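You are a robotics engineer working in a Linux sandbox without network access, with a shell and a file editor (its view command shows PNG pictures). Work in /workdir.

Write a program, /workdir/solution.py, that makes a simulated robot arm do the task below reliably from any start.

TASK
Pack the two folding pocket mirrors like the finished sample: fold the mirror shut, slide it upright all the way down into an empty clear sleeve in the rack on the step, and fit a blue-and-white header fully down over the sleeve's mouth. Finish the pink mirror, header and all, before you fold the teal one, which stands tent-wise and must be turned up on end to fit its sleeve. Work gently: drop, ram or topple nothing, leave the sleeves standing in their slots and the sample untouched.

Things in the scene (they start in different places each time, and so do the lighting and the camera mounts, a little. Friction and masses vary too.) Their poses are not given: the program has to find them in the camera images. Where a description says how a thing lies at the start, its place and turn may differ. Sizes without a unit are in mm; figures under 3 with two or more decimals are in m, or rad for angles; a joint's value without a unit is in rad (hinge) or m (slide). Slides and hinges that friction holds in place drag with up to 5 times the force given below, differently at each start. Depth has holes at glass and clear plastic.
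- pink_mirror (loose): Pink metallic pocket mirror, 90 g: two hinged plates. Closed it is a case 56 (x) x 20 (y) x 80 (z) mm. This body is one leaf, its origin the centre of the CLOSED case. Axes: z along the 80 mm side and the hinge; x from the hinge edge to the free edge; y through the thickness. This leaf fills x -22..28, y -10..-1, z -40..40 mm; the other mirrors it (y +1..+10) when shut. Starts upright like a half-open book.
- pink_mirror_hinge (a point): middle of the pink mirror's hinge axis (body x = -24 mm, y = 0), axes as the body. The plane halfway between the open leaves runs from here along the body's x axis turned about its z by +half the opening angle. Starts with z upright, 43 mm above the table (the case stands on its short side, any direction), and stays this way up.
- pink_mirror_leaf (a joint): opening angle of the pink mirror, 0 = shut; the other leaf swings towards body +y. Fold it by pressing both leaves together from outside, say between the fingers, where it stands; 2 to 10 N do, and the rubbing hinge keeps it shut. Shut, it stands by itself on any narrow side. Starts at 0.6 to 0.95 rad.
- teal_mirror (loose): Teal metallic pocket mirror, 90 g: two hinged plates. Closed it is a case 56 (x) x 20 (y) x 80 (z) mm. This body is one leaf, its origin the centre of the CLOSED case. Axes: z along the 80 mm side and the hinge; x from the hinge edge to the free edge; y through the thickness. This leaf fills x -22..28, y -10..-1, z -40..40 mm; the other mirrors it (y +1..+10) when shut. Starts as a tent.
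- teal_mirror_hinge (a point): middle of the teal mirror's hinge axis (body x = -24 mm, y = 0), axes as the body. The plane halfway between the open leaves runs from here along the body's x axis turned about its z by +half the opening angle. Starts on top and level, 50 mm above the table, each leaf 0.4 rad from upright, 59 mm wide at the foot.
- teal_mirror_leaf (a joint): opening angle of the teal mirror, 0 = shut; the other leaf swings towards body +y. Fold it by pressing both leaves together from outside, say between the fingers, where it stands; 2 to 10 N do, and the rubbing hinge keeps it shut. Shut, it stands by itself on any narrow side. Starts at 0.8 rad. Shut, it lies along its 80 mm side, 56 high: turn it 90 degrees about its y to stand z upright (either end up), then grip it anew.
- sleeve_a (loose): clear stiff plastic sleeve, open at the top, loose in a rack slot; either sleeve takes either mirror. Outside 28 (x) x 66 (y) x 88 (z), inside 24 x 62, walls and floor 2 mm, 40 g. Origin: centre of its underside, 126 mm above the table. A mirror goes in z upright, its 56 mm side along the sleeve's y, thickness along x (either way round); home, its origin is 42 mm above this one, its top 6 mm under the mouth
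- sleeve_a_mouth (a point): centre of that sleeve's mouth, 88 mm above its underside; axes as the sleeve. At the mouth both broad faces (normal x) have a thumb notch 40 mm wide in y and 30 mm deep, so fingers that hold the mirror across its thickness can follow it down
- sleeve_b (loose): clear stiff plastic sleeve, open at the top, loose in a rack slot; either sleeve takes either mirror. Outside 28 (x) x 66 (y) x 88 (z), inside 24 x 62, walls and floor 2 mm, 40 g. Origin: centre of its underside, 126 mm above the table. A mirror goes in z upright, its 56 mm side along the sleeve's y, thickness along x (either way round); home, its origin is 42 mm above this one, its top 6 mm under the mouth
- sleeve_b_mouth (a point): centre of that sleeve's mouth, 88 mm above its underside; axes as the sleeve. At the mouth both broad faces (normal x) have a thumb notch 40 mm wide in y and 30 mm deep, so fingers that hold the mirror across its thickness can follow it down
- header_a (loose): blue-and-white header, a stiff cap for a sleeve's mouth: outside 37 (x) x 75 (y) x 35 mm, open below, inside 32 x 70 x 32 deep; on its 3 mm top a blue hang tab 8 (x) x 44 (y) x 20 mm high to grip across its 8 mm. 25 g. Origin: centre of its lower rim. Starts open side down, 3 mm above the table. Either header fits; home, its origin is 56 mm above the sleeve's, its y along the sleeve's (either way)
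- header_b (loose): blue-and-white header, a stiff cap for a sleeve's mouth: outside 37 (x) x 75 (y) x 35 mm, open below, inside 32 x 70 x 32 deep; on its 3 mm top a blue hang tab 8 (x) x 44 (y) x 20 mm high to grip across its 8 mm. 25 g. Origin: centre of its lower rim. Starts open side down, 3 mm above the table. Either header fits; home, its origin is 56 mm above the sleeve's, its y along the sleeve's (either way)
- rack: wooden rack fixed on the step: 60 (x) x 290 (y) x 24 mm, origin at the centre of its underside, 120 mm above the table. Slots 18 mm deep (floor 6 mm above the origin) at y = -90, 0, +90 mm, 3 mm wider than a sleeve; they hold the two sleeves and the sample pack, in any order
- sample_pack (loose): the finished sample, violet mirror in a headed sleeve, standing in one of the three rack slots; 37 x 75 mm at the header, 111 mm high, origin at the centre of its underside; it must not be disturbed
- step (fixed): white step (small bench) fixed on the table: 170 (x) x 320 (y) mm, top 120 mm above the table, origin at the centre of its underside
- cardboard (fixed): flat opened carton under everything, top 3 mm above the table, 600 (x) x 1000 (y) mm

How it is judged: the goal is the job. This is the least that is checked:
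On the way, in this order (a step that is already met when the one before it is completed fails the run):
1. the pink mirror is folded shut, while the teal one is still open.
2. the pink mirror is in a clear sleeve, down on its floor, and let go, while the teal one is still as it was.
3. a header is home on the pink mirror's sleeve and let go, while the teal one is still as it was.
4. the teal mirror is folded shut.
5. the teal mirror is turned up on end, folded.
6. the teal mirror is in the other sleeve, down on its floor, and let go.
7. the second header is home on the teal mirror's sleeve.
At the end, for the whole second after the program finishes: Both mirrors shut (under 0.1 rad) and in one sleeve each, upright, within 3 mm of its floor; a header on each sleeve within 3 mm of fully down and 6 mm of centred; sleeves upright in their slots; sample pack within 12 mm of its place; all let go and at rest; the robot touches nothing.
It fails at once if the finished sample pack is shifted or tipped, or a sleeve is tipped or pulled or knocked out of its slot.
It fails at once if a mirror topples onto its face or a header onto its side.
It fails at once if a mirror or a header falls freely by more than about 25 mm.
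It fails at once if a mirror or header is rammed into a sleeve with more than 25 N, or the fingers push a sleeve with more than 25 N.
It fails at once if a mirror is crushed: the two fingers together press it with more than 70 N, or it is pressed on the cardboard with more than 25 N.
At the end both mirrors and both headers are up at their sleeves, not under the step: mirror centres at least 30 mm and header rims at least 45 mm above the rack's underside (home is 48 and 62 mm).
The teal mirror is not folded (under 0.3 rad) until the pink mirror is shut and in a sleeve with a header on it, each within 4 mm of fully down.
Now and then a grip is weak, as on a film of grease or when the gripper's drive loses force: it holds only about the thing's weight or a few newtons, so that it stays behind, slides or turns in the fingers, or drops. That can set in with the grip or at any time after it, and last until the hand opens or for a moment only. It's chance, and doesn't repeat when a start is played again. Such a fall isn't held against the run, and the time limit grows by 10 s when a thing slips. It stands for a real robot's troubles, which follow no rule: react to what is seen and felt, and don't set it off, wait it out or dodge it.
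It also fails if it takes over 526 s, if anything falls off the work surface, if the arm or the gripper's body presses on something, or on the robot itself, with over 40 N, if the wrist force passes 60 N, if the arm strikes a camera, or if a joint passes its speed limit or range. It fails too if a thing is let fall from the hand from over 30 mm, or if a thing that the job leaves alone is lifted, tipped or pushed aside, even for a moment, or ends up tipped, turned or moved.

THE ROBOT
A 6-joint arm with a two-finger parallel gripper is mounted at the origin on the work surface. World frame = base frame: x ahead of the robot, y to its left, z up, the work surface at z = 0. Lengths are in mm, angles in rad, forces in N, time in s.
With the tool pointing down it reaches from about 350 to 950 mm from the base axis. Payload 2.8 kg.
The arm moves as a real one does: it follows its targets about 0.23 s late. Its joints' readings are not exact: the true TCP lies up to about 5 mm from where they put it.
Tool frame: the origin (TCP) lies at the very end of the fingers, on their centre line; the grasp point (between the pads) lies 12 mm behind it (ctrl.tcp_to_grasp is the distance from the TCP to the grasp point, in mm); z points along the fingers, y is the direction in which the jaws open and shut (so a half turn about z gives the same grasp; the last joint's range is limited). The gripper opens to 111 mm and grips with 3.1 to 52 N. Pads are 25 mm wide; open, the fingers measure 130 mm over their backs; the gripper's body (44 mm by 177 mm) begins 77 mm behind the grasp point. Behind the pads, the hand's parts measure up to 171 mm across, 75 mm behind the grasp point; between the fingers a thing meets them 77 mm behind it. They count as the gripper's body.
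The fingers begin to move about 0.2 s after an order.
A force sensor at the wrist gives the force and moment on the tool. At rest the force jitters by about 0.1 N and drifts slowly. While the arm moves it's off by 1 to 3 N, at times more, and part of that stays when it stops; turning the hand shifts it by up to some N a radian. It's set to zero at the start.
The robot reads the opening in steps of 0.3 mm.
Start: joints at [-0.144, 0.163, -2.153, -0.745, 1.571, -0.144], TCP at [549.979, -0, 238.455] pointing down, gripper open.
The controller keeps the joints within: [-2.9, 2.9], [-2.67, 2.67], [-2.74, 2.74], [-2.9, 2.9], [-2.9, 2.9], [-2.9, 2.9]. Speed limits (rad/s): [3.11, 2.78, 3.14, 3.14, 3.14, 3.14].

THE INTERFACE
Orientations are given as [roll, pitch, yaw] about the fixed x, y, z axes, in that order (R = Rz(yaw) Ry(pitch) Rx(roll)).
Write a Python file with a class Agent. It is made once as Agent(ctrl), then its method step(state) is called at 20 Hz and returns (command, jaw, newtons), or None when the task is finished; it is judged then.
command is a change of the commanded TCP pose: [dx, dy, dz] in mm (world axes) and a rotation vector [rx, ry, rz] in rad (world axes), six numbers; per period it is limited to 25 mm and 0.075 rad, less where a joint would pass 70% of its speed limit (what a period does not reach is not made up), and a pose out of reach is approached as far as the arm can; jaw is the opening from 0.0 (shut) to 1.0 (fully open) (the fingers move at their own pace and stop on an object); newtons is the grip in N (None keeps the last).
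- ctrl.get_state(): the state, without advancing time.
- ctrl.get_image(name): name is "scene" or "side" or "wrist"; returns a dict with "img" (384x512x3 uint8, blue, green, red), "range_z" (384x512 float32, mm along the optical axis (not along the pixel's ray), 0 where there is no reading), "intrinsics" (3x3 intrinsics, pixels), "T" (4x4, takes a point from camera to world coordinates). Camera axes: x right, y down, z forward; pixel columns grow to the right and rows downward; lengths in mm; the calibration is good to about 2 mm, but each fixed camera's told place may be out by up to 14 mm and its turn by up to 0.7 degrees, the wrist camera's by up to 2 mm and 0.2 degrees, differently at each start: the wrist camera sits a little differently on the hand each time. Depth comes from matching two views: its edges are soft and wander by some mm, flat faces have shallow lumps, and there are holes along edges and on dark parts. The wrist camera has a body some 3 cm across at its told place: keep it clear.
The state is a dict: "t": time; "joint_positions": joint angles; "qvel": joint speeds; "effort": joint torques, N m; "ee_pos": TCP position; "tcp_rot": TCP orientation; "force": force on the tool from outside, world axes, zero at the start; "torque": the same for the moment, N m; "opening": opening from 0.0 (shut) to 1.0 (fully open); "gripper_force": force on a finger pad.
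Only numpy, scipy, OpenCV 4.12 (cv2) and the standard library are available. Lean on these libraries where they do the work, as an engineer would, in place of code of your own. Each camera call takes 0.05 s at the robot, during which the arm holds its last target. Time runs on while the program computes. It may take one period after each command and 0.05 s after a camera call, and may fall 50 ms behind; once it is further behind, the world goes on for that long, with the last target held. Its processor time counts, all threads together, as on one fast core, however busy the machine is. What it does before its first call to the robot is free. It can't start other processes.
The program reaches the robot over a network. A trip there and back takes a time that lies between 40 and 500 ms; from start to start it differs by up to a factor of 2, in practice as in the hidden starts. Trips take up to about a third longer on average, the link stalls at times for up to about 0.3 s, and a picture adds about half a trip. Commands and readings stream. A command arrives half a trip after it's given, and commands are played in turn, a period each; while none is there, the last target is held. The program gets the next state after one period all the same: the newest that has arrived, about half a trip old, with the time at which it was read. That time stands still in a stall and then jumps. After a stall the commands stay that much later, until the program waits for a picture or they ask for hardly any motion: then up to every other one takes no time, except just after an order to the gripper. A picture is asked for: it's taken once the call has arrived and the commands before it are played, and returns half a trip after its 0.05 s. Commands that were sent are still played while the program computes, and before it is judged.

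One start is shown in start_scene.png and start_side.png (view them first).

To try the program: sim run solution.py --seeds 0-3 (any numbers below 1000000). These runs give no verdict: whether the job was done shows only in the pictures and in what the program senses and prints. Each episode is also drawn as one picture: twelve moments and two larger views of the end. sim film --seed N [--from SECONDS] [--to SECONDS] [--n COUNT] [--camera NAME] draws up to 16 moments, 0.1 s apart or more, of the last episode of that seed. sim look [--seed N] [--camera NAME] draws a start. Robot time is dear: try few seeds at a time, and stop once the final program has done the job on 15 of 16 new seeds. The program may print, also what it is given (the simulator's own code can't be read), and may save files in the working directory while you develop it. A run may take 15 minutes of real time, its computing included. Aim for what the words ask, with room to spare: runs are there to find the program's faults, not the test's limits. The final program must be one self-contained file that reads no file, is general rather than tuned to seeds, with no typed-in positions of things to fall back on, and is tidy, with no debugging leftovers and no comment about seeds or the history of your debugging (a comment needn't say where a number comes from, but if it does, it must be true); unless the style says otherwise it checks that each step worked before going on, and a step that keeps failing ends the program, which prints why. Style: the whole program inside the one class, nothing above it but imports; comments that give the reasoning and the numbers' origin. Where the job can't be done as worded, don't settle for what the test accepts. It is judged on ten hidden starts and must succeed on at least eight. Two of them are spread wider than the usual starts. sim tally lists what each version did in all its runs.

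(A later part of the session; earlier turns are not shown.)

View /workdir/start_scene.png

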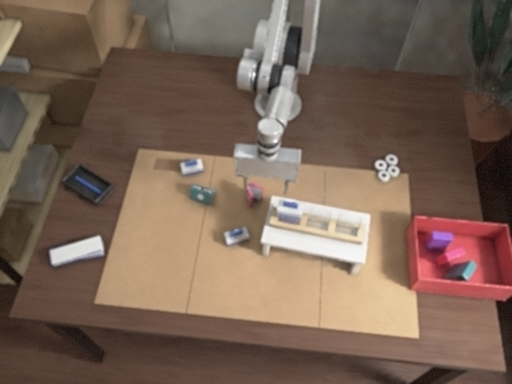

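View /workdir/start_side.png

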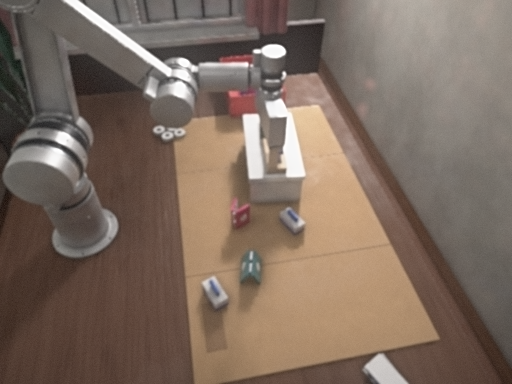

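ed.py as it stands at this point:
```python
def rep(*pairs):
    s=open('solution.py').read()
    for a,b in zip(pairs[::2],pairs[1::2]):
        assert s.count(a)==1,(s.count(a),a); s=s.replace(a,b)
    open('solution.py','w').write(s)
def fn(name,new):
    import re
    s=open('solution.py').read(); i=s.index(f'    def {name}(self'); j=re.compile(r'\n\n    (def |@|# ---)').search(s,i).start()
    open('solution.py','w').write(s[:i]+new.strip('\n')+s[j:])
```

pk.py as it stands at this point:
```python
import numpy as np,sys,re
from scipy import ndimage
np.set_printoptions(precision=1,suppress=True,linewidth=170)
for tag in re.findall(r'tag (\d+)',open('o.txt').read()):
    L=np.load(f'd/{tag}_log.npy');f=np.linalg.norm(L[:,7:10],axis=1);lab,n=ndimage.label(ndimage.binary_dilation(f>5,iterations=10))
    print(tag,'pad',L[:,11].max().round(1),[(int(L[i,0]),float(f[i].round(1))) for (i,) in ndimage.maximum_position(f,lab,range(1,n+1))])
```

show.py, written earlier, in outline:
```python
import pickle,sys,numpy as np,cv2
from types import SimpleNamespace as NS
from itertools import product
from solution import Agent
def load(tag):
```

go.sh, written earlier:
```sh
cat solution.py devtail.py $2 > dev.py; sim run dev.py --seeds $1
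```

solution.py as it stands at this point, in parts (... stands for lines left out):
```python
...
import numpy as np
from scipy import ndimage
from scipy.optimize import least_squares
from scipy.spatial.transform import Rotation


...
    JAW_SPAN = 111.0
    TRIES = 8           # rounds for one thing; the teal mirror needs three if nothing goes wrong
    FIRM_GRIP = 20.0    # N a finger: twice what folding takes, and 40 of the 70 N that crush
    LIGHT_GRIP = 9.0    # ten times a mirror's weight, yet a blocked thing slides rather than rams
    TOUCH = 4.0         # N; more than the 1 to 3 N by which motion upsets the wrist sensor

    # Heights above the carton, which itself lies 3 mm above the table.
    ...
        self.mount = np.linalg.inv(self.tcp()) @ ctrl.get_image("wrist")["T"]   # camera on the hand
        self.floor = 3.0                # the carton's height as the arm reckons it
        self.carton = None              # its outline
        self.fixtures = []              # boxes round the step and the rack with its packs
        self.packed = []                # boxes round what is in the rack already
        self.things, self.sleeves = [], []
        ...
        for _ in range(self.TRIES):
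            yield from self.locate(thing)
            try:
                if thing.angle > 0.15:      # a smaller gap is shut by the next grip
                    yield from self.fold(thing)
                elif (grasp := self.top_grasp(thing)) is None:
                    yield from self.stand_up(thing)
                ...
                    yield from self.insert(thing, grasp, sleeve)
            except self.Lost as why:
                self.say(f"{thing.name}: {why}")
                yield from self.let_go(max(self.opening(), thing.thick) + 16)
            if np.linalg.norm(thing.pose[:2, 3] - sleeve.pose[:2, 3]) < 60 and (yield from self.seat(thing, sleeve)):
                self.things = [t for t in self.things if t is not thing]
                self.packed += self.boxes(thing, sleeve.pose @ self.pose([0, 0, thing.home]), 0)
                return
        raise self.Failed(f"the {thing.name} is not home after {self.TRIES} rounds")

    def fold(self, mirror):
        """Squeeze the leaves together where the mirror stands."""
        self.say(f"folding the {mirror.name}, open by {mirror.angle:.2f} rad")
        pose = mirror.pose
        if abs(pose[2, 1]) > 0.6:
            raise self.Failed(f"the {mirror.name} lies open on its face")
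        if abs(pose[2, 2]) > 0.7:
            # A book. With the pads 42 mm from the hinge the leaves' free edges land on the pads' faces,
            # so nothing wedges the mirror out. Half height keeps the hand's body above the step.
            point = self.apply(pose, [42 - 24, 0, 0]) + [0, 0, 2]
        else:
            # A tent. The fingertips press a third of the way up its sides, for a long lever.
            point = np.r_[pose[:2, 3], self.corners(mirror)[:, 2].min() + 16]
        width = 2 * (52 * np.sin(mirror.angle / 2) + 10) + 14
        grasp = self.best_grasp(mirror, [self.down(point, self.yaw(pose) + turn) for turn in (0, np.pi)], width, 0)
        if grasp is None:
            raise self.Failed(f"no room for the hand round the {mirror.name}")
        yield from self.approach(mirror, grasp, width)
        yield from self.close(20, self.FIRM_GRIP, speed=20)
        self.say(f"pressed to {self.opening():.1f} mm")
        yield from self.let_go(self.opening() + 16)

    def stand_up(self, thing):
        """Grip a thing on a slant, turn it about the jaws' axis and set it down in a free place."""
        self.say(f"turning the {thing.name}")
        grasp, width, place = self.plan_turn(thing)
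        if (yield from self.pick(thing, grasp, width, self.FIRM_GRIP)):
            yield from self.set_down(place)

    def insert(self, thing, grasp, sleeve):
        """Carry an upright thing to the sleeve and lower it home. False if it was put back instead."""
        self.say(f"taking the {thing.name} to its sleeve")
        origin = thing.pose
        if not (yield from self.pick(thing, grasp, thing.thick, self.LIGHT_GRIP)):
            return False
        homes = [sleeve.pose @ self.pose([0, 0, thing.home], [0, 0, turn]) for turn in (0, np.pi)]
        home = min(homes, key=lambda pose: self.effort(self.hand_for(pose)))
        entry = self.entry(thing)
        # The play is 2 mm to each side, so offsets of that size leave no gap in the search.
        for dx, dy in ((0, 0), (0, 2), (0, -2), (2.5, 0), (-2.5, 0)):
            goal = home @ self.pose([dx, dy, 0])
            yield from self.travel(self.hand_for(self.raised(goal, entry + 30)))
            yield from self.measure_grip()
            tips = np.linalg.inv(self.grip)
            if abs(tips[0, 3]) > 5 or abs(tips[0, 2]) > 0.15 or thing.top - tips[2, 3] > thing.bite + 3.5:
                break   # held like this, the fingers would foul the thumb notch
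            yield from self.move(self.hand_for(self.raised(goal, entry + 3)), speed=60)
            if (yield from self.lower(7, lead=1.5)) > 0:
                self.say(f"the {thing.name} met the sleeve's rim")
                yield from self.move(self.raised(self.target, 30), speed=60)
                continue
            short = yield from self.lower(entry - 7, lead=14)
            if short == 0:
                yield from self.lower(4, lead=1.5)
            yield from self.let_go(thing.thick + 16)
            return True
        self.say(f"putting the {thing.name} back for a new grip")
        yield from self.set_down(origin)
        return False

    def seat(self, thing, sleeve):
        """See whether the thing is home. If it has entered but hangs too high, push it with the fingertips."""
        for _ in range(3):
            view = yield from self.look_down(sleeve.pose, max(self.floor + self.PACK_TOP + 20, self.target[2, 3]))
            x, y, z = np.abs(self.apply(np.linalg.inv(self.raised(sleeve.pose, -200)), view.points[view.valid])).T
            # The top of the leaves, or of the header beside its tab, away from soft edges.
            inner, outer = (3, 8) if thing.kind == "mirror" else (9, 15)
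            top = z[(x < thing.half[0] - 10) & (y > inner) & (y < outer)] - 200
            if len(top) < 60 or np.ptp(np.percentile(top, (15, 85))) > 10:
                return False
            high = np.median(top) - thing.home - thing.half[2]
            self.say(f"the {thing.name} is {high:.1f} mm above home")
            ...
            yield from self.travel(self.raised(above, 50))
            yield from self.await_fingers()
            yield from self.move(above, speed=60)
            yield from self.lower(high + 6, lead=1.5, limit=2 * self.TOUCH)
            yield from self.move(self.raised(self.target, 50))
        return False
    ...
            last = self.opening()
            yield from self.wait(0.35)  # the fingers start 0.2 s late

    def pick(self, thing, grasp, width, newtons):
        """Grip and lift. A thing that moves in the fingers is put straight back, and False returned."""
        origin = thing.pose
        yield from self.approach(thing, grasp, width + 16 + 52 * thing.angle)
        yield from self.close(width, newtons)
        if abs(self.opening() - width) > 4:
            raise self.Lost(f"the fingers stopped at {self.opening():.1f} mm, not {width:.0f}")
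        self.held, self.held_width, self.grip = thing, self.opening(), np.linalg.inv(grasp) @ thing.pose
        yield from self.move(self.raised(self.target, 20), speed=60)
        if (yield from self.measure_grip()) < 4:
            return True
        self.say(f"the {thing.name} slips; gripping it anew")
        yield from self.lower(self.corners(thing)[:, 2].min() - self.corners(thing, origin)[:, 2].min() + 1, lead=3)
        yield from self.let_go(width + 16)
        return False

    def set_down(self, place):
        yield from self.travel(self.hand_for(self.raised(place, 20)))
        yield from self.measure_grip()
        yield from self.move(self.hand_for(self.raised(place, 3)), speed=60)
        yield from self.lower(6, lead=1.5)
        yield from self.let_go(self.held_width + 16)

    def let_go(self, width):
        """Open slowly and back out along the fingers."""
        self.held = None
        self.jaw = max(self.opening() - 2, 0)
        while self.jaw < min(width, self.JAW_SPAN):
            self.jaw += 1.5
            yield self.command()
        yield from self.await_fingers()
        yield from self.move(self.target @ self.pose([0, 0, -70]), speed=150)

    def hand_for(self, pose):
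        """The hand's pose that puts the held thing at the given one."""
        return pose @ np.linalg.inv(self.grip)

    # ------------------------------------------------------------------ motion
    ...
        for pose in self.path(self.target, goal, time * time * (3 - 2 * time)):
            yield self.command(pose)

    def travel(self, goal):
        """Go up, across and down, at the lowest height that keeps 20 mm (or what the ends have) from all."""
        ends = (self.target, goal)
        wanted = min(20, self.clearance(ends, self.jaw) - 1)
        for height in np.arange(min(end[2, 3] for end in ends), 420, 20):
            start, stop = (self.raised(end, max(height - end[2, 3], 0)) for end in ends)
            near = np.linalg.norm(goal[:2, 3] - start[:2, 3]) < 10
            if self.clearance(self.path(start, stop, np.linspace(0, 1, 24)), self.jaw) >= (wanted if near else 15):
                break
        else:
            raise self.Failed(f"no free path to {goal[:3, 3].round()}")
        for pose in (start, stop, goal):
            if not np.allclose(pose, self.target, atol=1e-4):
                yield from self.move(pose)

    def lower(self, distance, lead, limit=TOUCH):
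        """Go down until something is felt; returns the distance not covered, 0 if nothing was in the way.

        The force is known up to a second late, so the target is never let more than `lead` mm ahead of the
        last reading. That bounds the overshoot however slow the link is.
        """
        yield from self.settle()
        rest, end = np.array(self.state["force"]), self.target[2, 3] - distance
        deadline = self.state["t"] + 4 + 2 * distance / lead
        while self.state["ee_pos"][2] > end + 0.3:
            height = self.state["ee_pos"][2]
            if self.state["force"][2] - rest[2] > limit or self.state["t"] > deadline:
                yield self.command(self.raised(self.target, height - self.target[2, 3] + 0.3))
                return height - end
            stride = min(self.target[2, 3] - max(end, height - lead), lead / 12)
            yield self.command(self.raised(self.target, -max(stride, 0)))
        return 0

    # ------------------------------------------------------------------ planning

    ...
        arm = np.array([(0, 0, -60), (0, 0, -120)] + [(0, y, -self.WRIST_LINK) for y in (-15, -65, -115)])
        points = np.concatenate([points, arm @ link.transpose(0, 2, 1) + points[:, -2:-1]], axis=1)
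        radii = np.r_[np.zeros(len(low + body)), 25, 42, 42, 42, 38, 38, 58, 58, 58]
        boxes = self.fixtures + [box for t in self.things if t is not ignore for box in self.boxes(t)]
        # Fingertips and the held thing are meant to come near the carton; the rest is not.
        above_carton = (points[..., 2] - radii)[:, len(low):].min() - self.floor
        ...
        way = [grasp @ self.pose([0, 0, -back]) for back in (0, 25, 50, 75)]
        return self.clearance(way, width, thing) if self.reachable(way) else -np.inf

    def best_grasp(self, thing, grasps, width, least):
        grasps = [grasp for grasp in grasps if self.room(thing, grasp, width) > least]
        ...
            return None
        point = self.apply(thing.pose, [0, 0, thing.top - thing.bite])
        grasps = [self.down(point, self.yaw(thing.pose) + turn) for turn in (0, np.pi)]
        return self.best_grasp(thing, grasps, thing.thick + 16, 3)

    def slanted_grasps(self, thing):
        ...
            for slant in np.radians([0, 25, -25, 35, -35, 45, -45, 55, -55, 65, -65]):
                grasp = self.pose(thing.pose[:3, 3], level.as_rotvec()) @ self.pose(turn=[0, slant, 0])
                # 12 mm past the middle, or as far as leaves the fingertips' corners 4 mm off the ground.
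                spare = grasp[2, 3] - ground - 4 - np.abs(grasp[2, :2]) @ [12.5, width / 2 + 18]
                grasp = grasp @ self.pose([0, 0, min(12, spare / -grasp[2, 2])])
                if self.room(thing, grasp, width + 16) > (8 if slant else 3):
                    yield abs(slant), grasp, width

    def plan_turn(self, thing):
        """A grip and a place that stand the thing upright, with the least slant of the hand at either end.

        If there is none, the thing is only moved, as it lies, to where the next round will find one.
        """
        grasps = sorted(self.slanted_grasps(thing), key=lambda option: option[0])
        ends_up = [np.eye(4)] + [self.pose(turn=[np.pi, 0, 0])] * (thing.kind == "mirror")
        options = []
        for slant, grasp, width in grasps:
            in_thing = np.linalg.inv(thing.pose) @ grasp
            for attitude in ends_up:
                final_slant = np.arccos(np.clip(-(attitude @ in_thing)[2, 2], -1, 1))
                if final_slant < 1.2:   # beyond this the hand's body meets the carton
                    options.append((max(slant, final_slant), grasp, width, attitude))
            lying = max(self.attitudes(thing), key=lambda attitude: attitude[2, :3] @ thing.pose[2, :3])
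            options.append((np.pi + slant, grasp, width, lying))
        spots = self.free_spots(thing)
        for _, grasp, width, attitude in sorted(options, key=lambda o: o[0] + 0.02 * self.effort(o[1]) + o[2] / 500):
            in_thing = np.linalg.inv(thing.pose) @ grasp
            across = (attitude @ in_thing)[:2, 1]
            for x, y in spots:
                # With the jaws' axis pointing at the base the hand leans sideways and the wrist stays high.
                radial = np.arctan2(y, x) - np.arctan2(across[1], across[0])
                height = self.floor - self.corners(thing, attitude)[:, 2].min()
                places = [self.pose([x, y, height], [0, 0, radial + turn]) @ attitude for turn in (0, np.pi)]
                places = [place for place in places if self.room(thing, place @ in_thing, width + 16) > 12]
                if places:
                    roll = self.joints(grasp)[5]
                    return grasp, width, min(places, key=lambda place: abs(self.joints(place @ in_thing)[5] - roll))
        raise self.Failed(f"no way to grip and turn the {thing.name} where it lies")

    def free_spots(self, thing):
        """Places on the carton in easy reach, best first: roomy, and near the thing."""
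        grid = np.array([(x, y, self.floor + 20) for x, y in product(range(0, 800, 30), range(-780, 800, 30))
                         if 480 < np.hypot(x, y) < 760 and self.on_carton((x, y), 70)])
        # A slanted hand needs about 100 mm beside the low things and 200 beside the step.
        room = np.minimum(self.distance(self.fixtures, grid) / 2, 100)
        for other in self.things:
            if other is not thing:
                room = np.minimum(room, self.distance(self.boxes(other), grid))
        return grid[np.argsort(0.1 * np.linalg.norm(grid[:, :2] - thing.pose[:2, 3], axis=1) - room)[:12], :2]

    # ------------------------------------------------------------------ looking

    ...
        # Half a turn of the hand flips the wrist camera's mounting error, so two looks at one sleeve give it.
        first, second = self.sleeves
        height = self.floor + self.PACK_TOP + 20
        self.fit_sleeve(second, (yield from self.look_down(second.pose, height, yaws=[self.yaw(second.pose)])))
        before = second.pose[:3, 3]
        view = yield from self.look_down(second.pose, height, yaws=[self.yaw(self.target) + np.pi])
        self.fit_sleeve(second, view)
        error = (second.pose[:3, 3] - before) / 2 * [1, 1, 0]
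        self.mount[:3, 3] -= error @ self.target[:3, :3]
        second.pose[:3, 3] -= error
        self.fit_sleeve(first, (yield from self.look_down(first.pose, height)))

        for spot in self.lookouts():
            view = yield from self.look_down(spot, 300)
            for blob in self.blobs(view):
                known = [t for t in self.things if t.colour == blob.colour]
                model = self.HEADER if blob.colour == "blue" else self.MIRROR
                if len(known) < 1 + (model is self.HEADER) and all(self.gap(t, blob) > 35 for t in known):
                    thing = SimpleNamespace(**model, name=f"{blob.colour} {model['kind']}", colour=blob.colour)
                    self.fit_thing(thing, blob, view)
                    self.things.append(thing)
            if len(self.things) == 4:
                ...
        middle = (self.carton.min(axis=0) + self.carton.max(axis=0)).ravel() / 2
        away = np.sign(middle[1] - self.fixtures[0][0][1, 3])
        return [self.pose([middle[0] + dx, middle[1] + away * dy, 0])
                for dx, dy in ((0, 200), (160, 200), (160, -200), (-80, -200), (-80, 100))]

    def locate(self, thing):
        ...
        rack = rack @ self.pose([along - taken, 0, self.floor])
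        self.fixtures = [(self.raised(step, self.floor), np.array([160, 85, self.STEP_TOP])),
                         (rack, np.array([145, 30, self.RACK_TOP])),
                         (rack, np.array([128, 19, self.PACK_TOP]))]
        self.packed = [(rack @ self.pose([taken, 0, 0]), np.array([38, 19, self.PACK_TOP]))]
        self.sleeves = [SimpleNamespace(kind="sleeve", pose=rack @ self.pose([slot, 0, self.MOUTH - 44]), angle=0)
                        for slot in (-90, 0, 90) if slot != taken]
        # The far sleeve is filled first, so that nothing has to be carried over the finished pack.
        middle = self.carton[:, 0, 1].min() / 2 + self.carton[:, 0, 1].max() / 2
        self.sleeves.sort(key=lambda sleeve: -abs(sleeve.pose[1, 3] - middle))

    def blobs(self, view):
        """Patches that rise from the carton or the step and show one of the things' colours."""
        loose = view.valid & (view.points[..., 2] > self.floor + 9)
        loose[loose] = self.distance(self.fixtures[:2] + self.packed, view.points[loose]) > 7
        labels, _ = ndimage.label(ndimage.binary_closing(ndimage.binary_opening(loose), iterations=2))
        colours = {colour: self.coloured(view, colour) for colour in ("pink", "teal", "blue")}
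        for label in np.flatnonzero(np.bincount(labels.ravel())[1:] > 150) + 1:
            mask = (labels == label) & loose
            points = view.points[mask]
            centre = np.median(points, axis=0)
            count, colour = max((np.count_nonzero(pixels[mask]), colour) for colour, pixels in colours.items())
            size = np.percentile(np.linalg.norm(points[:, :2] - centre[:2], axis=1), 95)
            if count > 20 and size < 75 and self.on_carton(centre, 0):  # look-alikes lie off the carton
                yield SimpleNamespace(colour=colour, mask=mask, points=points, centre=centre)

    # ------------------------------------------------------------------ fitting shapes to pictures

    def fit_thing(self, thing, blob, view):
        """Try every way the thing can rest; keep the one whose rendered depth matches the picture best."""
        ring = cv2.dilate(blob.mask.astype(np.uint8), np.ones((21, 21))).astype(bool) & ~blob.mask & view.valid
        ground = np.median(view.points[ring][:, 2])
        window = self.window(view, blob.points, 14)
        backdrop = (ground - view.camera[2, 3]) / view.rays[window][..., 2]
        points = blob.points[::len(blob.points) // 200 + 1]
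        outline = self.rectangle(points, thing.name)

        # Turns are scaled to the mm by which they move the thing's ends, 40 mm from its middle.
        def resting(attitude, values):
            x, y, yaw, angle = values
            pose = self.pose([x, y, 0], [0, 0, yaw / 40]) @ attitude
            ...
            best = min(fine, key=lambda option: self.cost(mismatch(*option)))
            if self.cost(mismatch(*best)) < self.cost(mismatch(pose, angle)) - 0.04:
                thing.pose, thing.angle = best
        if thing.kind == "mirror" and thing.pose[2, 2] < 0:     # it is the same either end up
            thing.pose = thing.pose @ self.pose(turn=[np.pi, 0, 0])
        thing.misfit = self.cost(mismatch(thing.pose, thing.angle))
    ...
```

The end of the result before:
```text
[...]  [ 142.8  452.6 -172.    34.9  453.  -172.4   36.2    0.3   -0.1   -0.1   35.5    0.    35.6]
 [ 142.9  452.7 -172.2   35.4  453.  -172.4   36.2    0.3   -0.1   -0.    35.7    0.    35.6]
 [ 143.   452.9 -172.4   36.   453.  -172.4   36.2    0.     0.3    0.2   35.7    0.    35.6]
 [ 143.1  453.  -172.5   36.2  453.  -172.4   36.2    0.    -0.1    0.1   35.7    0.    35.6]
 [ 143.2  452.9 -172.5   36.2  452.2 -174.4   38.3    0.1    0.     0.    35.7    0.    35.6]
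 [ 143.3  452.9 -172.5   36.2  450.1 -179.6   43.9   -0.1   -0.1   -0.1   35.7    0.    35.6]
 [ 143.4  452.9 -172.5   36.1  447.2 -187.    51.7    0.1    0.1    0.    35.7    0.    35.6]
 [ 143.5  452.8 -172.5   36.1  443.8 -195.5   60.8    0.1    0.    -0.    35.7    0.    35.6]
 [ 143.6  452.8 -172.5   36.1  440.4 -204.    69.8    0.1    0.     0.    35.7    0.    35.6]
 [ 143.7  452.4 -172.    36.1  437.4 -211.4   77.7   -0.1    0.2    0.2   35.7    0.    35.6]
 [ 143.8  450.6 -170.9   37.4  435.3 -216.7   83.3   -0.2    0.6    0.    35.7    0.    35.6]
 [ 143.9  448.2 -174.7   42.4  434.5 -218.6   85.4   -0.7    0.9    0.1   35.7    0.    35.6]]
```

```bash
cd /workdir; python3 - <<'E'
from ed import *
fn('fold','''
    def fold(self, mirror):
        """Squeeze the leaves together where the mirror stands."""
        self.say(f"folding the {mirror.name}, open by {mirror.angle:.2f} rad")
        pose = mirror.pose
        if abs(pose[2, 2]) > 0.7:
            # A book. With the pads 42 mm from the hinge the leaves' free edges land on the pads' faces,
            # so nothing wedges the mirror out. Half height keeps the hand's body above the step.
            point = self.apply(pose, [42 - 24, 0, 0]) + [0, 0, 2]
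        else:
            # A tent. The fingertips press a third of the way up its sides, for a long lever.
            point = np.r_[pose[:2, 3], self.corners(mirror)[:, 2].min() + 16]
        width = 2 * (52 * np.sin(mirror.angle / 2) + 10) + 14
        for rise, slant in product((0, 10, 19), (0, 0.4, -0.4)):    # higher or leaning only if cramped
            grasps = [self.down(point + [0, 0, rise], self.yaw(pose)) @ self.pose(turn=[0, slant, 0])
                      @ self.pose(turn=[0, 0, turn]) for turn in (0, np.pi)]
            if (grasp := self.best_grasp(mirror, grasps, width)) is not None:
                break
        else:
            raise self.Failed(f"no room for the hand round the {mirror.name}")
        yield from self.approach(mirror, grasp, width)
        yield from self.close(mirror.thick, self.FIRM_GRIP, speed=20)
        mirror.shut = self.opening() < mirror.thick + 1     # the fingers tell this far better than a picture
        self.say(f"pressed to {self.opening():.1f} mm")
        yield from self.let_go(self.opening() + self.SLACK)
''')
fn('stand_up','''
    def stand_up(self, thing):
        """Grip a thing on a slant, turn it about the jaws' axis and set it down in a free place."""
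        self.say(f"turning the {thing.name}")
        grasp, width, place = self.plan_turn(thing)
        if (yield from self.pick(thing, grasp, width, self.FIRM_GRIP)):
            yield from self.set_down(place)
''')
fn('insert','''
    def insert(self, thing, grasp, sleeve):
        """Carry an upright thing to the sleeve and lower it home, or set it down again if it will not go."""
        self.say(f"taking the {thing.name} to its sleeve")
        if not (yield from self.pick(thing, grasp, thing.thick, self.LIGHT_GRIP)):
            return
        homes = [sleeve.pose @ self.pose([0, 0, thing.home], [0, 0, turn]) for turn in (0, np.pi)]
        home, entry = min(homes, key=lambda pose: self.effort(self.hand_for(pose))), self.entry(thing)

        # Come in from beside the rack, so that nothing is carried over the sample or the other sleeve.
        sides = [self.hand_for(home @ self.pose([0, side, entry + 30])) for side in (-140, 140)]
        sides = [side for side in sides if self.clearance([side], self.jaw) > 20]
        if sides and not self.is_near(thing, sleeve):
            yield from self.travel(min(sides, key=lambda side: np.linalg.norm(side[:2, 3] - thing.pose[:2, 3])))

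        # The play is at least 2 mm to each side, so offsets of that size leave no gap in the search.
        for dx, dy in ((0, 0), (0, 2), (0, -2), (2.5, 0), (-2.5, 0)):
            goal = home @ self.pose([dx, dy, 0])
            yield from self.travel(self.hand_for(self.raised(goal, entry + 30)))
            yield from self.measure_grip()
            tips = np.linalg.inv(self.grip)
            if abs(tips[0, 3]) > 5 or abs(tips[0, 2]) > 0.15 or thing.top - tips[2, 3] > thing.bite + 3.5:
                break   # held like this, the fingers would foul the thumb notch
            yield from self.move(self.hand_for(self.raised(goal, entry + 3)), speed=60)
            if (yield from self.lower(7, lead=1.2)):
                if (yield from self.lower(entry - 7, lead=14)):
                    yield from self.lower(3.5, lead=1, limit=self.TOUCH / 2)
                yield from self.let_go(thing.thick + self.SLACK)
                return
            self.say(f"the {thing.name} met the sleeve's rim")
            yield from self.move(self.raised(self.target, 30), speed=60)
        self.say(f"setting the {thing.name} down for a new grip")
        place = self.find_place(thing, self.target, thing.thick, np.eye(4), self.free_spots(thing))
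        if place is None:
            raise self.Failed(f"no place to set the {thing.name} down")
        yield from self.set_down(place)

    @staticmethod
    def is_near(thing, sleeve):
        return np.linalg.norm(thing.pose[:2, 3] - sleeve.pose[:2, 3]) < 60
''')
fn('pick','''
    def pick(self, thing, grasp, width, newtons):
        """Grip, lift and see that the thing came along. If not, it is let go again and False returned."""
        ground = self.corners(thing)[:, 2].min()
        yield from self.approach(thing, grasp, width + self.SLACK)
        yield from self.close(width, newtons)
        if thing.kind == "mirror" and width == thing.thick:
            thing.shut = self.opening() < width + 1
        if abs(self.opening() - width) > 4 or not thing.shut:
            raise self.Lost(f"the fingers stopped at {self.opening():.1f} mm, not {width:.0f}")

        # The pads have centred the thing between them and turned it square to themselves.
        grip = np.linalg.inv(grasp) @ thing.pose
        square = Rotation.align_vectors([[0, 1, 0]], [grip[:3, :3] @ np.round(grip[1, :3])])[0]
        grip[:3, :3], grip[1, 3] = square.as_matrix() @ grip[:3, :3], 0
        self.held, self.held_width, self.grip, thing.angle = thing, self.opening(), grip, 0

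        # 10 mm is less than the bite: a thing that stays behind is still steadied by the fingers.
        yield from self.move(self.raised(self.target, 10), speed=60)
        if (yield from self.measure_grip()) < 4:
            return True
        self.say(f"the {thing.name} slips; gripping it anew")
        yield from self.touch_down(self.corners(thing)[:, 2].min() - ground)
        return False
''')
fn('set_down','''
    def set_down(self, place):
        thing = self.held
        yield from self.travel(self.hand_for(self.raised(place, 20)))
        if (yield from self.measure_grip()) > 4:
            # It has moved in the fingers. If the hand cannot make up for that, land it on the next face.
            turned = [self.pose(place[:3, 3], self.target[:3, 1] * quarter * np.pi / 2) @ self.pose(-place[:3, 3]) @ place
                      for quarter in (0, 1, -1)]
            place = max(turned, key=lambda pose: min(-self.hand_for(pose)[2, 2], np.cos(self.MOST_SLANT)))
            place = self.raised(place, self.floor - self.corners(thing, place)[:, 2].min())
            yield from self.move(self.hand_for(self.raised(place, 20)), speed=60)
        yield from self.move(self.hand_for(self.raised(place, 4)), speed=60)
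        yield from self.touch_down(6)

    def touch_down(self, distance):
        """End on the lightest touch. A false one does no harm, as only a few mm are left."""
        self.newtons = self.LIGHT_GRIP
        yield from self.lower(distance, lead=1, limit=self.TOUCH / 2)
        yield from self.let_go(self.held_width + self.SLACK)
''')
fn('lower','''
    def lower(self, distance, lead, limit=TOUCH):
        """Go down by the distance and return True, or stop where something is felt and return False.

        The force is known up to a second late, so the target is never let more than `lead` mm ahead of the
        last reading. That bounds the push, measured at 5 to 17 N per mm, however slow the link is.
        """
        yield from self.settle()
        rest, end = self.state["force"][2], self.target[2, 3] - distance
        deadline = self.state["t"] + 4 + 2 * distance / lead
        while (height := self.state["ee_pos"][2]) > end + 0.4:
            if self.state["force"][2] - rest > limit or self.state["t"] > deadline:
                yield self.command(self.raised(self.target, height - self.target[2, 3] + 0.5))
                return False
            stride = min(self.target[2, 3] - max(end, height - lead), lead / 12)
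            yield self.command(self.raised(self.target, -max(stride, 0)))
        return True
''')
fn('travel','''
    def travel(self, goal):
        """Go up, across and down, at the lowest height that keeps 15 mm from everything."""
        ends = (self.target, goal)
        wanted = 15
        if np.abs(self.difference(*ends)[[0, 1, 5]] / [10, 10, 0.2]).max() < 1:     # all but straight up or down
            wanted = min(wanted, self.clearance(ends, self.jaw) - 1)
        for height in np.arange(min(end[2, 3] for end in ends), 500, 20):
            start, stop = (self.raised(end, max(height - end[2, 3], 0)) for end in ends)
            way = self.path(start, stop, np.linspace(0, 1, 24))
            if self.clearance(way, self.jaw) >= wanted and (self.held is None or min(
                    self.corners(self.held, pose @ self.grip)[:, 2].min() for pose in way) > self.floor + 12):
                break
        else:
            raise self.Failed(f"no free path to {goal[:3, 3].round()}")
        for pose in (start, stop, goal):
            if not np.allclose(pose, self.target, atol=1e-4):
                yield from self.move(pose)
''')
fn('best_grasp','''
    def best_grasp(self, thing, grasps, width):
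        grasps = [grasp for grasp in grasps if self.room(thing, grasp, width) > 3]
        return min(grasps, key=self.effort, default=None)
''')
fn('plan_turn','''
    def plan_turn(self, thing):
        """A grip and a place that stand the thing upright, with the least slant of the hand at either end.

        If there is none, the thing is only moved, as it lies, to where the next round will find one.
        """
        ends_up = [np.eye(4)] + [self.pose(turn=[np.pi, 0, 0])] * (thing.kind == "mirror")
        up = np.eye(3)[np.abs(thing.pose[2, :3]).argmax()] * np.sign(thing.pose[2, :3])
        lying = self.pose(turn=Rotation.align_vectors([[0, 0, 1]], [up])[0].as_rotvec())
        options = []
        for slant, grasp, width in self.slanted_grasps(thing):
            tie_break = 0.02 * self.effort(grasp) + width / 500
            for attitude, penalty in [(attitude, 0) for attitude in ends_up] + [(lying, np.pi)]:
                final_slant = np.arccos(np.clip(-(attitude @ np.linalg.inv(thing.pose) @ grasp)[2, 2], -1, 1))
                if final_slant < self.MOST_SLANT:
                    options.append((max(slant, final_slant) + penalty + tie_break, grasp, width, attitude))
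        spots = self.free_spots(thing)
        for _, grasp, width, attitude in sorted(options, key=lambda option: option[0]):
            if (place := self.find_place(thing, grasp, width, attitude, spots)) is not None:
                return grasp, width, place
        raise self.Failed(f"no way to grip and turn the {thing.name} where it lies")

    def find_place(self, thing, grasp, width, attitude, spots):
        """The first spot at which the thing, so gripped, can be set down in the attitude; None if none."""
        hand = np.linalg.inv(thing.pose) @ grasp
        across = (attitude @ hand)[:2, 1]
        height = self.floor - self.corners(thing, attitude, 0)[:, 2].min()
        if height + self.tip_height(attitude @ hand, width) < self.floor + 3:
            return None
        for x, y in spots:
            # With the jaws' axis pointing at the base the hand leans sideways and the wrist stays high.
            radial = np.arctan2(y, x) - np.arctan2(across[1], across[0])
            places = [self.pose([x, y, height], [0, 0, radial + turn]) @ attitude for turn in (0, np.pi)]
            places = [place for place in places if self.room(thing, place @ hand, width + self.SLACK) > 12]
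            if places:
                return min(places, key=lambda place: abs(self.joints(place @ hand)[5] - self.joints(grasp)[5]))
        return None

    def tip_height(self, grasp, width):
        """The height of the lowest corner of the fingertips, opened to take the width."""
        return grasp[2, 3] - np.abs(grasp[2, :2]) @ [12.5, (width + self.SLACK) / 2 + 9.5]
''')
fn('blobs','''
    def blobs(self, view):
        """Patches that rise from the carton or the step and show one of the things' colours."""
        loose = view.valid & (view.points[..., 2] > self.floor + 9)
        loose[loose] = self.distance(self.fixtures[:2] + self.packed, view.points[loose]) > 7
        labels, _ = ndimage.label(ndimage.binary_closing(ndimage.binary_opening(loose), iterations=2))
        colours = {colour: self.coloured(view, colour) for colour in ("pink", "teal", "blue")}
        inside = ndimage.binary_erosion(view.open, iterations=4)
        for label in np.flatnonzero(np.bincount(labels.ravel())[1:] > 150) + 1:
            patch = (labels == label) & loose
            points = view.points[patch]
            # From the highest lookout a tab still fills 100 pixels.
            marks = [(colour, points[pixels[patch]]) for colour, pixels in colours.items() if pixels[patch].sum() > 30]
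            if not marks:
                continue
            # Things that touch in the picture are parted by the nearest colour; headers are mostly white.
            owner = np.argmin([KDTree(marked).query(points)[0] / (3 if colour == "blue" else 1)
                               for colour, marked in marks], axis=0)
            for index, (colour, _) in enumerate(marks):
                mask = patch.copy()
                mask[patch] = owner == index
                own = view.points[mask]
                centre = np.median(own, axis=0)
                size = np.percentile(np.linalg.norm(own[:, :2] - centre[:2], axis=1), 95)
                # No thing reaches 50 mm from its middle, and the look-alikes lie off the carton.
                if len(own) > 150 and size < 58 and self.on_carton(centre, 0):
                    yield SimpleNamespace(colour=colour, mask=mask, points=own, centre=centre, whole=inside[mask].all())
''')
rep('from scipy.spatial.transform','from scipy.spatial import KDTree\nfrom scipy.spatial.transform',
'''    LIGHT_GRIP = 9.0    # ten times a mirror's weight, yet a blocked thing slides rather than rams
''','''    LIGHT_GRIP = 7.0    # eight times a mirror's weight, yet light enough to let a blocked thing slide
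''','''    TRIES = 8 ''','''    SLACK = 16.0        # how much wider than a thing the fingers open
    MOST_SLANT = 1.2    # of the hand from upright; beyond this its body meets the carton
    TRIES = 8 ''',
'''                if thing.angle > 0.15:      # a smaller gap is shut by the next grip
''','''                if abs(thing.pose[2, 1]) < 0.6 and (thing.angle > 0.2 or not thing.shut):
''','max(self.opening(), thing.thick) + 16','max(self.opening(), thing.thick) + self.SLACK',
'if np.linalg.norm(thing.pose[:2, 3] - sleeve.pose[:2, 3]) < 60 and','if self.is_near(thing, sleeve) and',
'thing.thick + 16, 3)','thing.thick + self.SLACK)',
'grasp[2, 3] - ground - 4 - np.abs(grasp[2, :2]) @ [12.5, width / 2 + 18]','self.tip_height(grasp, width) - ground - 4',
'grasp, width + 16) >','grasp, width + self.SLACK) >',
'lower(high + 6, lead=1.5, limit=2 * self.TOUCH)','lower(high + 6, lead=1.2, limit=1.5 * self.TOUCH)',
'''        self.fit_sleeve(second, (yield from self.look_down(second.pose, height, yaws=[self.yaw(second.pose)])))
''','''        sideways = np.arctan2(second.pose[1, 3], second.pose[0, 3]) + np.pi / 2
        self.fit_sleeve(second, (yield from self.look_down(second.pose, height, yaws=[sideways])))
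''','''        view = yield from self.look_down(second.pose, height, yaws=[self.yaw(self.target) + np.pi])
        self.fit_sleeve(second, view)
''','''        self.fit_sleeve(second, (yield from self.look_down(second.pose, height, yaws=[sideways + np.pi])))
''','look_down(spot, 300)','look_down(spot, 320, yaws=[0])',
'''                if len(known) < 1 + (model is self.HEADER) and all(self.gap(t, blob) > 35 for t in known):
                    thing = SimpleNamespace(**model, name=f"{blob.colour} {model['kind']}", colour=blob.colour)
''','''                if blob.whole and len(known) < 1 + (model is self.HEADER) and all(self.gap(t, blob) > 35 for t in known):
                    thing = SimpleNamespace(**model, name=f"{blob.colour} {model['kind']}", colour=blob.colour,
                                            shut=model is self.HEADER)
''','((0, 200), (160, 200), (160, -200), (-80, -200), (-80, 100))','((0, 200), (-100, 100), (150, 80), (-100, 320), (150, 300), (150, -200), (-100, -200))',
'''        # The far sleeve is filled first, so that nothing has to be carried over the finished pack.''','''        # The far sleeve is filled first, so that nothing has to be carried past the finished pack.''',
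'''                         (rack, np.array([128, 19, self.PACK_TOP]))]''','''                         (rack, np.array([125, 16, self.MOUTH]))]''',
'boxes = self.fixtures + [box','boxes = self.fixtures + self.packed + [box',
'# boxes round the step and the rack with its packs','# boxes round the step, the rack and the row of sleeves',
'''        if thing.kind == "mirror" and thing.pose[2, 2] < 0: ''','''        if thing.kind == "mirror" and thing.pose[2, 2] < -0.1: ''')
E
cat > brief.sh <<'E'
python3 - <<'P'
import re
for l in open('o.txt'):
    if re.search(r's     (sleeve|lower)|drawn',l) and 'short 0.0 ' not in l: continue
    if re.search(r'lower [36]\.[05]',l): continue
    m=re.search(r'grip dx (\S+) dz (\S+) pitch (\S+).*F (\S+)',l)
    if m and max(abs(float(m[1])),abs(float(m[2])),40*abs(float(m[3])))<1.6 and float(m[4]) in(7,20): continue
    m=re.search(r'up \[(.*?)\].*stray (\S+)',l)
    if m and float(m[2])<.14 and (m[1]=='0. 0. 1.' or 'teal' in l and m[1].startswith('-1.')): continue
    if re.search(r'is -?0\.[0-4] mm|pressed to 19|folding|taking',l): continue
    print(l.rstrip())
P
python3 pk.py
E
time sh go.sh 4-9 > o.txt; sh brief.sh
```

```text
seed 4: ran (232.23 s, 2.78 s of it while the program computed)
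  peaks (forces smoothed over 0.04 s; joint_speed as a share of its limit): {'wrist_N': 8.23, 'joint_speed': 0.38}
  printed:
    tag 131629
     138.8 s  turning the teal mirror
     230.7 s  both mirrors are packed
seed 5: ran (221.12 s, 2.78 s of it while the program computed)
  peaks (forces smoothed over 0.04 s; joint_speed as a share of its limit): {'wrist_N': 14.71, 'joint_speed': 0.39}
  printed:
    tag 131115
     123.6 s  turning the teal mirror
     219.7 s  both mirrors are packed
seed 6: ran (52.27 s, 0.55 s of it while the program computed)
  peaks (forces smoothed over 0.04 s; joint_speed as a share of its limit): {'wrist_N': 1.05, 'joint_speed': 0.39}
  printed:
    tag 130455
      28.4 s     fit pink mirror [ 421.34 -236.46   44.4 ] up [0. 0. 1.] yaw -3.05 ang 0.65 stray 0.15 mis 0.186
      50.7 s  giving up: of two mirrors and two headers only these were found: ['pink mirror', 'blue header', 'teal mirror']
seed 7: ran (234.25 s, 2.72 s of it while the program computed)
  peaks (forces smoothed over 0.04 s; joint_speed as a share of its limit): {'wrist_N': 8.42, 'joint_speed': 0.4}
  printed:
    tag 129311
      26.9 s     fit pink mirror [527.86  53.37  47.18] up [0. 0. 1.] yaw -0.73 ang 0.73 stray 0.15 mis 0.527
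     145.9 s  turning the teal mirror
     232.8 s  both mirrors are packed
seed 8: ran (225.07 s, 2.87 s of it while the program computed)
  peaks (forces smoothed over 0.04 s; joint_speed as a share of its limit): {'wrist_N': 9.52, 'joint_speed': 0.38}
  printed:
    tag 133891
     133.6 s  turning the teal mirror
     223.6 s  both mirrors are packed
seed 9: ran (230.97 s, 2.52 s of it while the program computed)
  peaks (forces smoothed over 0.04 s; joint_speed as a share of its limit): {'wrist_N': 7.73, 'joint_speed': 0.39}
  printed:
    tag 130366
     138.2 s  turning the teal mirror
     146.5 s     grip dx -0.24 dz -0.97 pitch 0.046 mis 0.395 open 19.6 F 20.0
     229.4 s  both mirrors are packed
6 run
131629 pad 20.0 [(79, 8.4), (117, 7.2), (159, 6.3), (192, 8.3)]
131115 pad 20.0 [(130, 14.7), (143, 7.7), (176, 7.4)]
130455 pad 0.0 []
129311 pad 20.0 [(74, 7.0), (162, 8.4), (196, 7.8)]
133891 pad 20.0 [(70, 6.7), (152, 9.2)]
130366 pad 20.0 [(80, 5.6), (154, 7.7), (190, 7.0)]

real	3m39.792s
user	0m0.032s
sys	0m0.006s
```

View /workdir/pics/film_14_6.png

```bash
cd /workdir; python3 -c "
from show import *
import glob
for f in glob.glob('d/1*.pk'):
  R=load(f[2:-3]);c=R[-1]['carton'];print(f,c.min(0),c.max(0))
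R=load('130455');print(R[-1]['carton'].reshape(-1,2).round())
r=R[4];A.floor=r['floor'];A.fixtures=r['fix'];A.packed=[];A.carton=r['carton'];v=r['view']
for b in A.blobs(v):print(b.colour,b.centre,b.whole,len(b.points))
cv2.imwrite('m.png',cv2.resize(np.hstack([cv2.cvtColor(x['view'].hsv,cv2.COLOR_HSV2BGR) for x in (R[0],r)]),None,fx=1.5,fy=1.5))
np.set_printoptions(precision=1);L=np.load('d/131115_log.npy');i=np.linalg.norm(L[:,7:10],axis=1).argmax()
print(L[i-30:i+40:3,:13])
"
```

View /workdir/m.png

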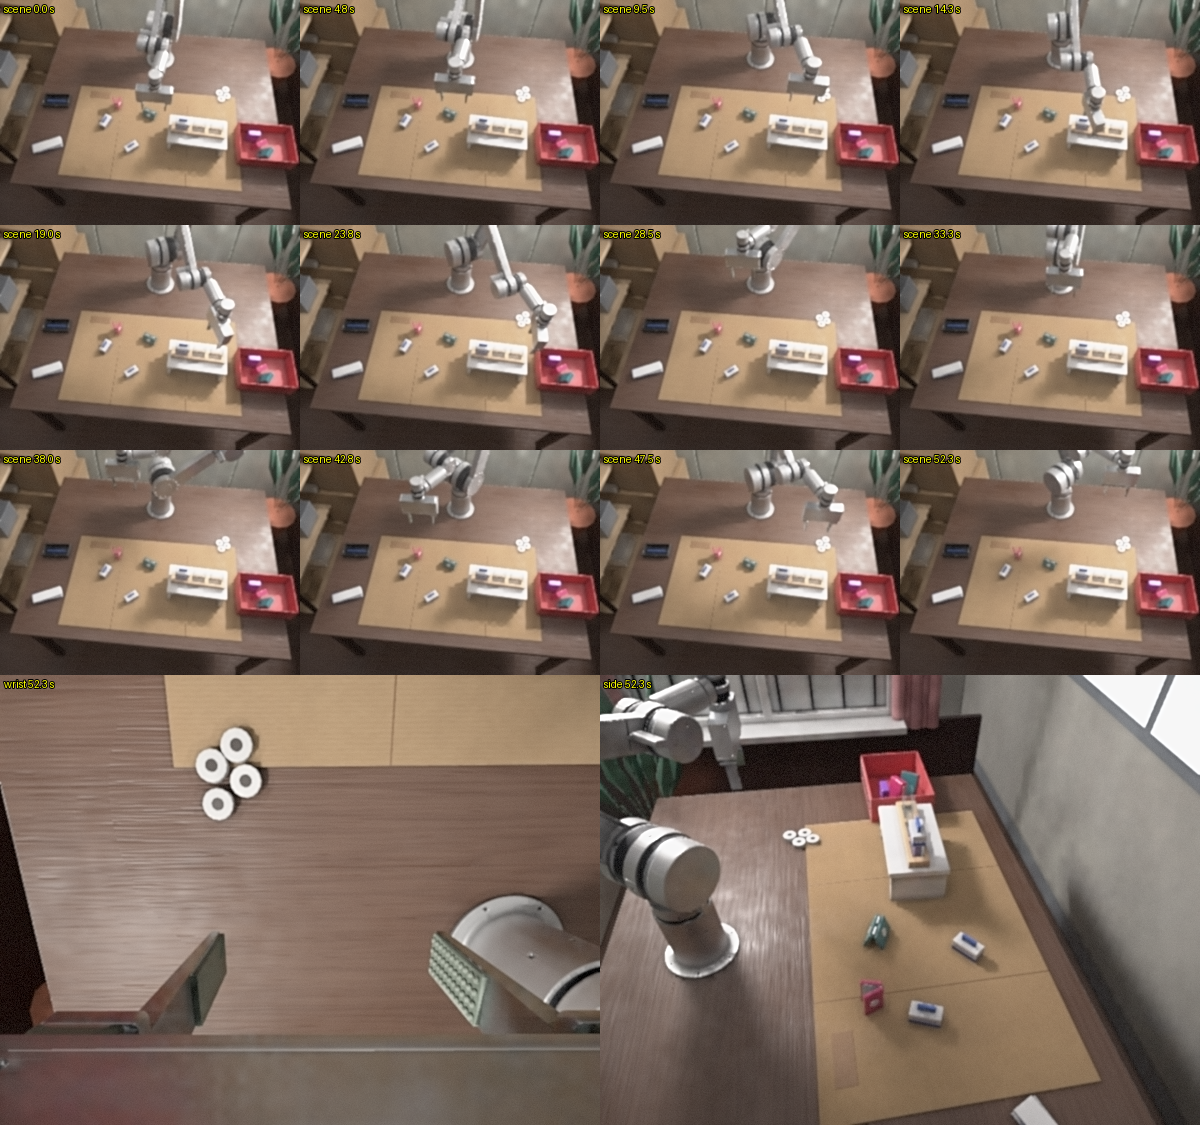

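```text
d/131958.pk [[ 274.14 -507.11]] [[886.15 499.86]]
d/130100.pk [[ 261.18 -493.27]] [[872.9  512.91]]
d/131115.pk [[ 268.27 -512.03]] [[884.03 495.3 ]]
d/131629.pk [[ 257.82 -502.6 ]] [[871.76 499.24]]
d/129311.pk [[ 255.65 -492.09]] [[869.91 518.44]]
d/133891.pk [[ 285.43 -514.41]] [[899.52 495.12]]
d/130455.pk [[-263.74 -503.66]] [[892.22 759.36]]
d/131775.pk [[ 264.33 -485.64]] [[877.1  522.48]]
d/130726.pk [[ 278.46 -500.81]] [[890.51 509.15]]
d/130366.pk [[ 256.17 -493.04]] [[878.3  523.65]]
[[ 892.   21.]
 [ 891.  244.]
 [ 890.  339.]
 [ 889.  439.]
 [ 887.  478.]
 [ 883.  499.]
 [ 876.  506.]
 [ -22.  751.]
 [ -39.  755.]
 [ -72.  759.]
 [-116.  758.]
 [-202.  745.]
 [-255.  680.]
 [-261.  570.]
 [-264.  349.]
 [-263.  246.]
 [-256.  212.]
 [-236.  172.]
 [ 308. -492.]
 [ 315. -494.]
 [ 330. -495.]
 [ 407. -501.]
 [ 491. -503.]
 [ 507. -504.]
 [ 773. -499.]
 [ 813. -497.]
 [ 868. -491.]
 [ 883. -488.]
 [ 888. -481.]
 [ 890. -339.]
 [ 892. -144.]
 [ 892. -100.]]
teal [449.78 -30.79  43.91] False 1966
pink [ 419.17 -238.43   66.86] True 1902
[[128.1 495.4 -47.4  24.4 495.3 -47.5  24.3   0.3  -0.   -0.1  36.    0.   28.5]
 [128.2 495.4 -47.4  24.4 495.3 -47.5  24.3   0.2  -0.1  -0.1  36.    0.   24. ]
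 [128.4 495.4 -47.4  24.4 495.3 -47.5  24.3   0.2   0.   -0.1  36.    0.   19.5]
 [128.5 495.4 -47.4  24.4 495.3 -47.5  24.3   0.2  -0.1  -0.1  33.2   0.   15. ]
 [129.2 495.4 -47.4  24.4 495.3 -47.5  24.3   0.3  -0.   -0.6  19.6  20.    0. ]
 [129.4 495.3 -47.4  24.4 495.3 -47.5  24.3   0.2   0.1  -0.6  19.6  20.    0. ]
 [129.5 495.4 -47.4  24.3 495.3 -47.5  25.   -0.2   0.4   4.   19.6  20.    0. ]
 [129.7 495.4 -47.5  24.3 495.3 -47.5  31.7  -0.9   2.4  14.4  19.6  20.    0. ]
 [129.8 495.4 -47.5  24.3 495.3 -47.5  34.3  -1.    2.3  14.4  19.6  20.    0. ]
 [129.9 495.4 -47.5  24.3 495.3 -47.5  34.3  -0.9   2.3  14.4  19.6  20.    0. ]
 [130.1 495.4 -47.5  24.3 495.3 -47.5  34.3  -0.9   2.3  14.5  19.6  20.    0. ]
 [130.3 494.  -47.3  25.6 495.3 -47.5  34.3   0.3   0.3  -1.4  19.6  20.    0. ]
 [130.4 493.6 -47.2  30.1 495.3 -47.5  34.3   0.3   0.2  -1.3  19.6  20.    0. ]
 [130.6 493.9 -47.3  32.7 495.3 -47.5  34.3  -0.1   0.   -1.3  19.6  20.    0. ]
 [130.7 493.6 -47.2  33.1 495.3 -47.5  34.3   0.2  -0.   -1.   19.6  20.    0. ]
 [130.9 493.5 -47.2  33.3 495.3 -47.5  34.3  -0.4   0.1  -1.3  19.6  20.    0. ]
 [131.  494.8 -47.4  34.  495.3 -47.5  34.3   0.2   0.3  -1.   19.6  20.    0. ]
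 [131.8 495.4 -47.5  34.3 495.3 -47.5  37.4   0.2   0.   -1.1  19.6  20.    0. ]
 [131.9 495.4 -47.5  34.3 495.3 -47.5  48.    0.1   0.1  -1.1  19.6  20.    0. ]
 [132.1 495.  -47.4  34.3 495.3 -47.5  54.3   0.   -0.   -1.1  19.6  20.    0. ]
 [132.2 494.6 -47.4  34.9 495.5 -47.9  54.3   0.4  -0.3  -1.4  19.6  20.    0. ]
 [132.4 495.  -47.4  40.6 496.  -48.9  54.4   0.9   0.8  -1.1  19.6  20.    0. ]
 [132.5 495.7 -47.5  48.7 496.8 -50.5  54.5   0.6   0.3  -0.3  19.6  20.    0. ]
 [132.7 496.1 -47.9  53.4 497.9 -52.6  54.7   0.3   0.3  -1.2  19.6  20.    0. ]]
```

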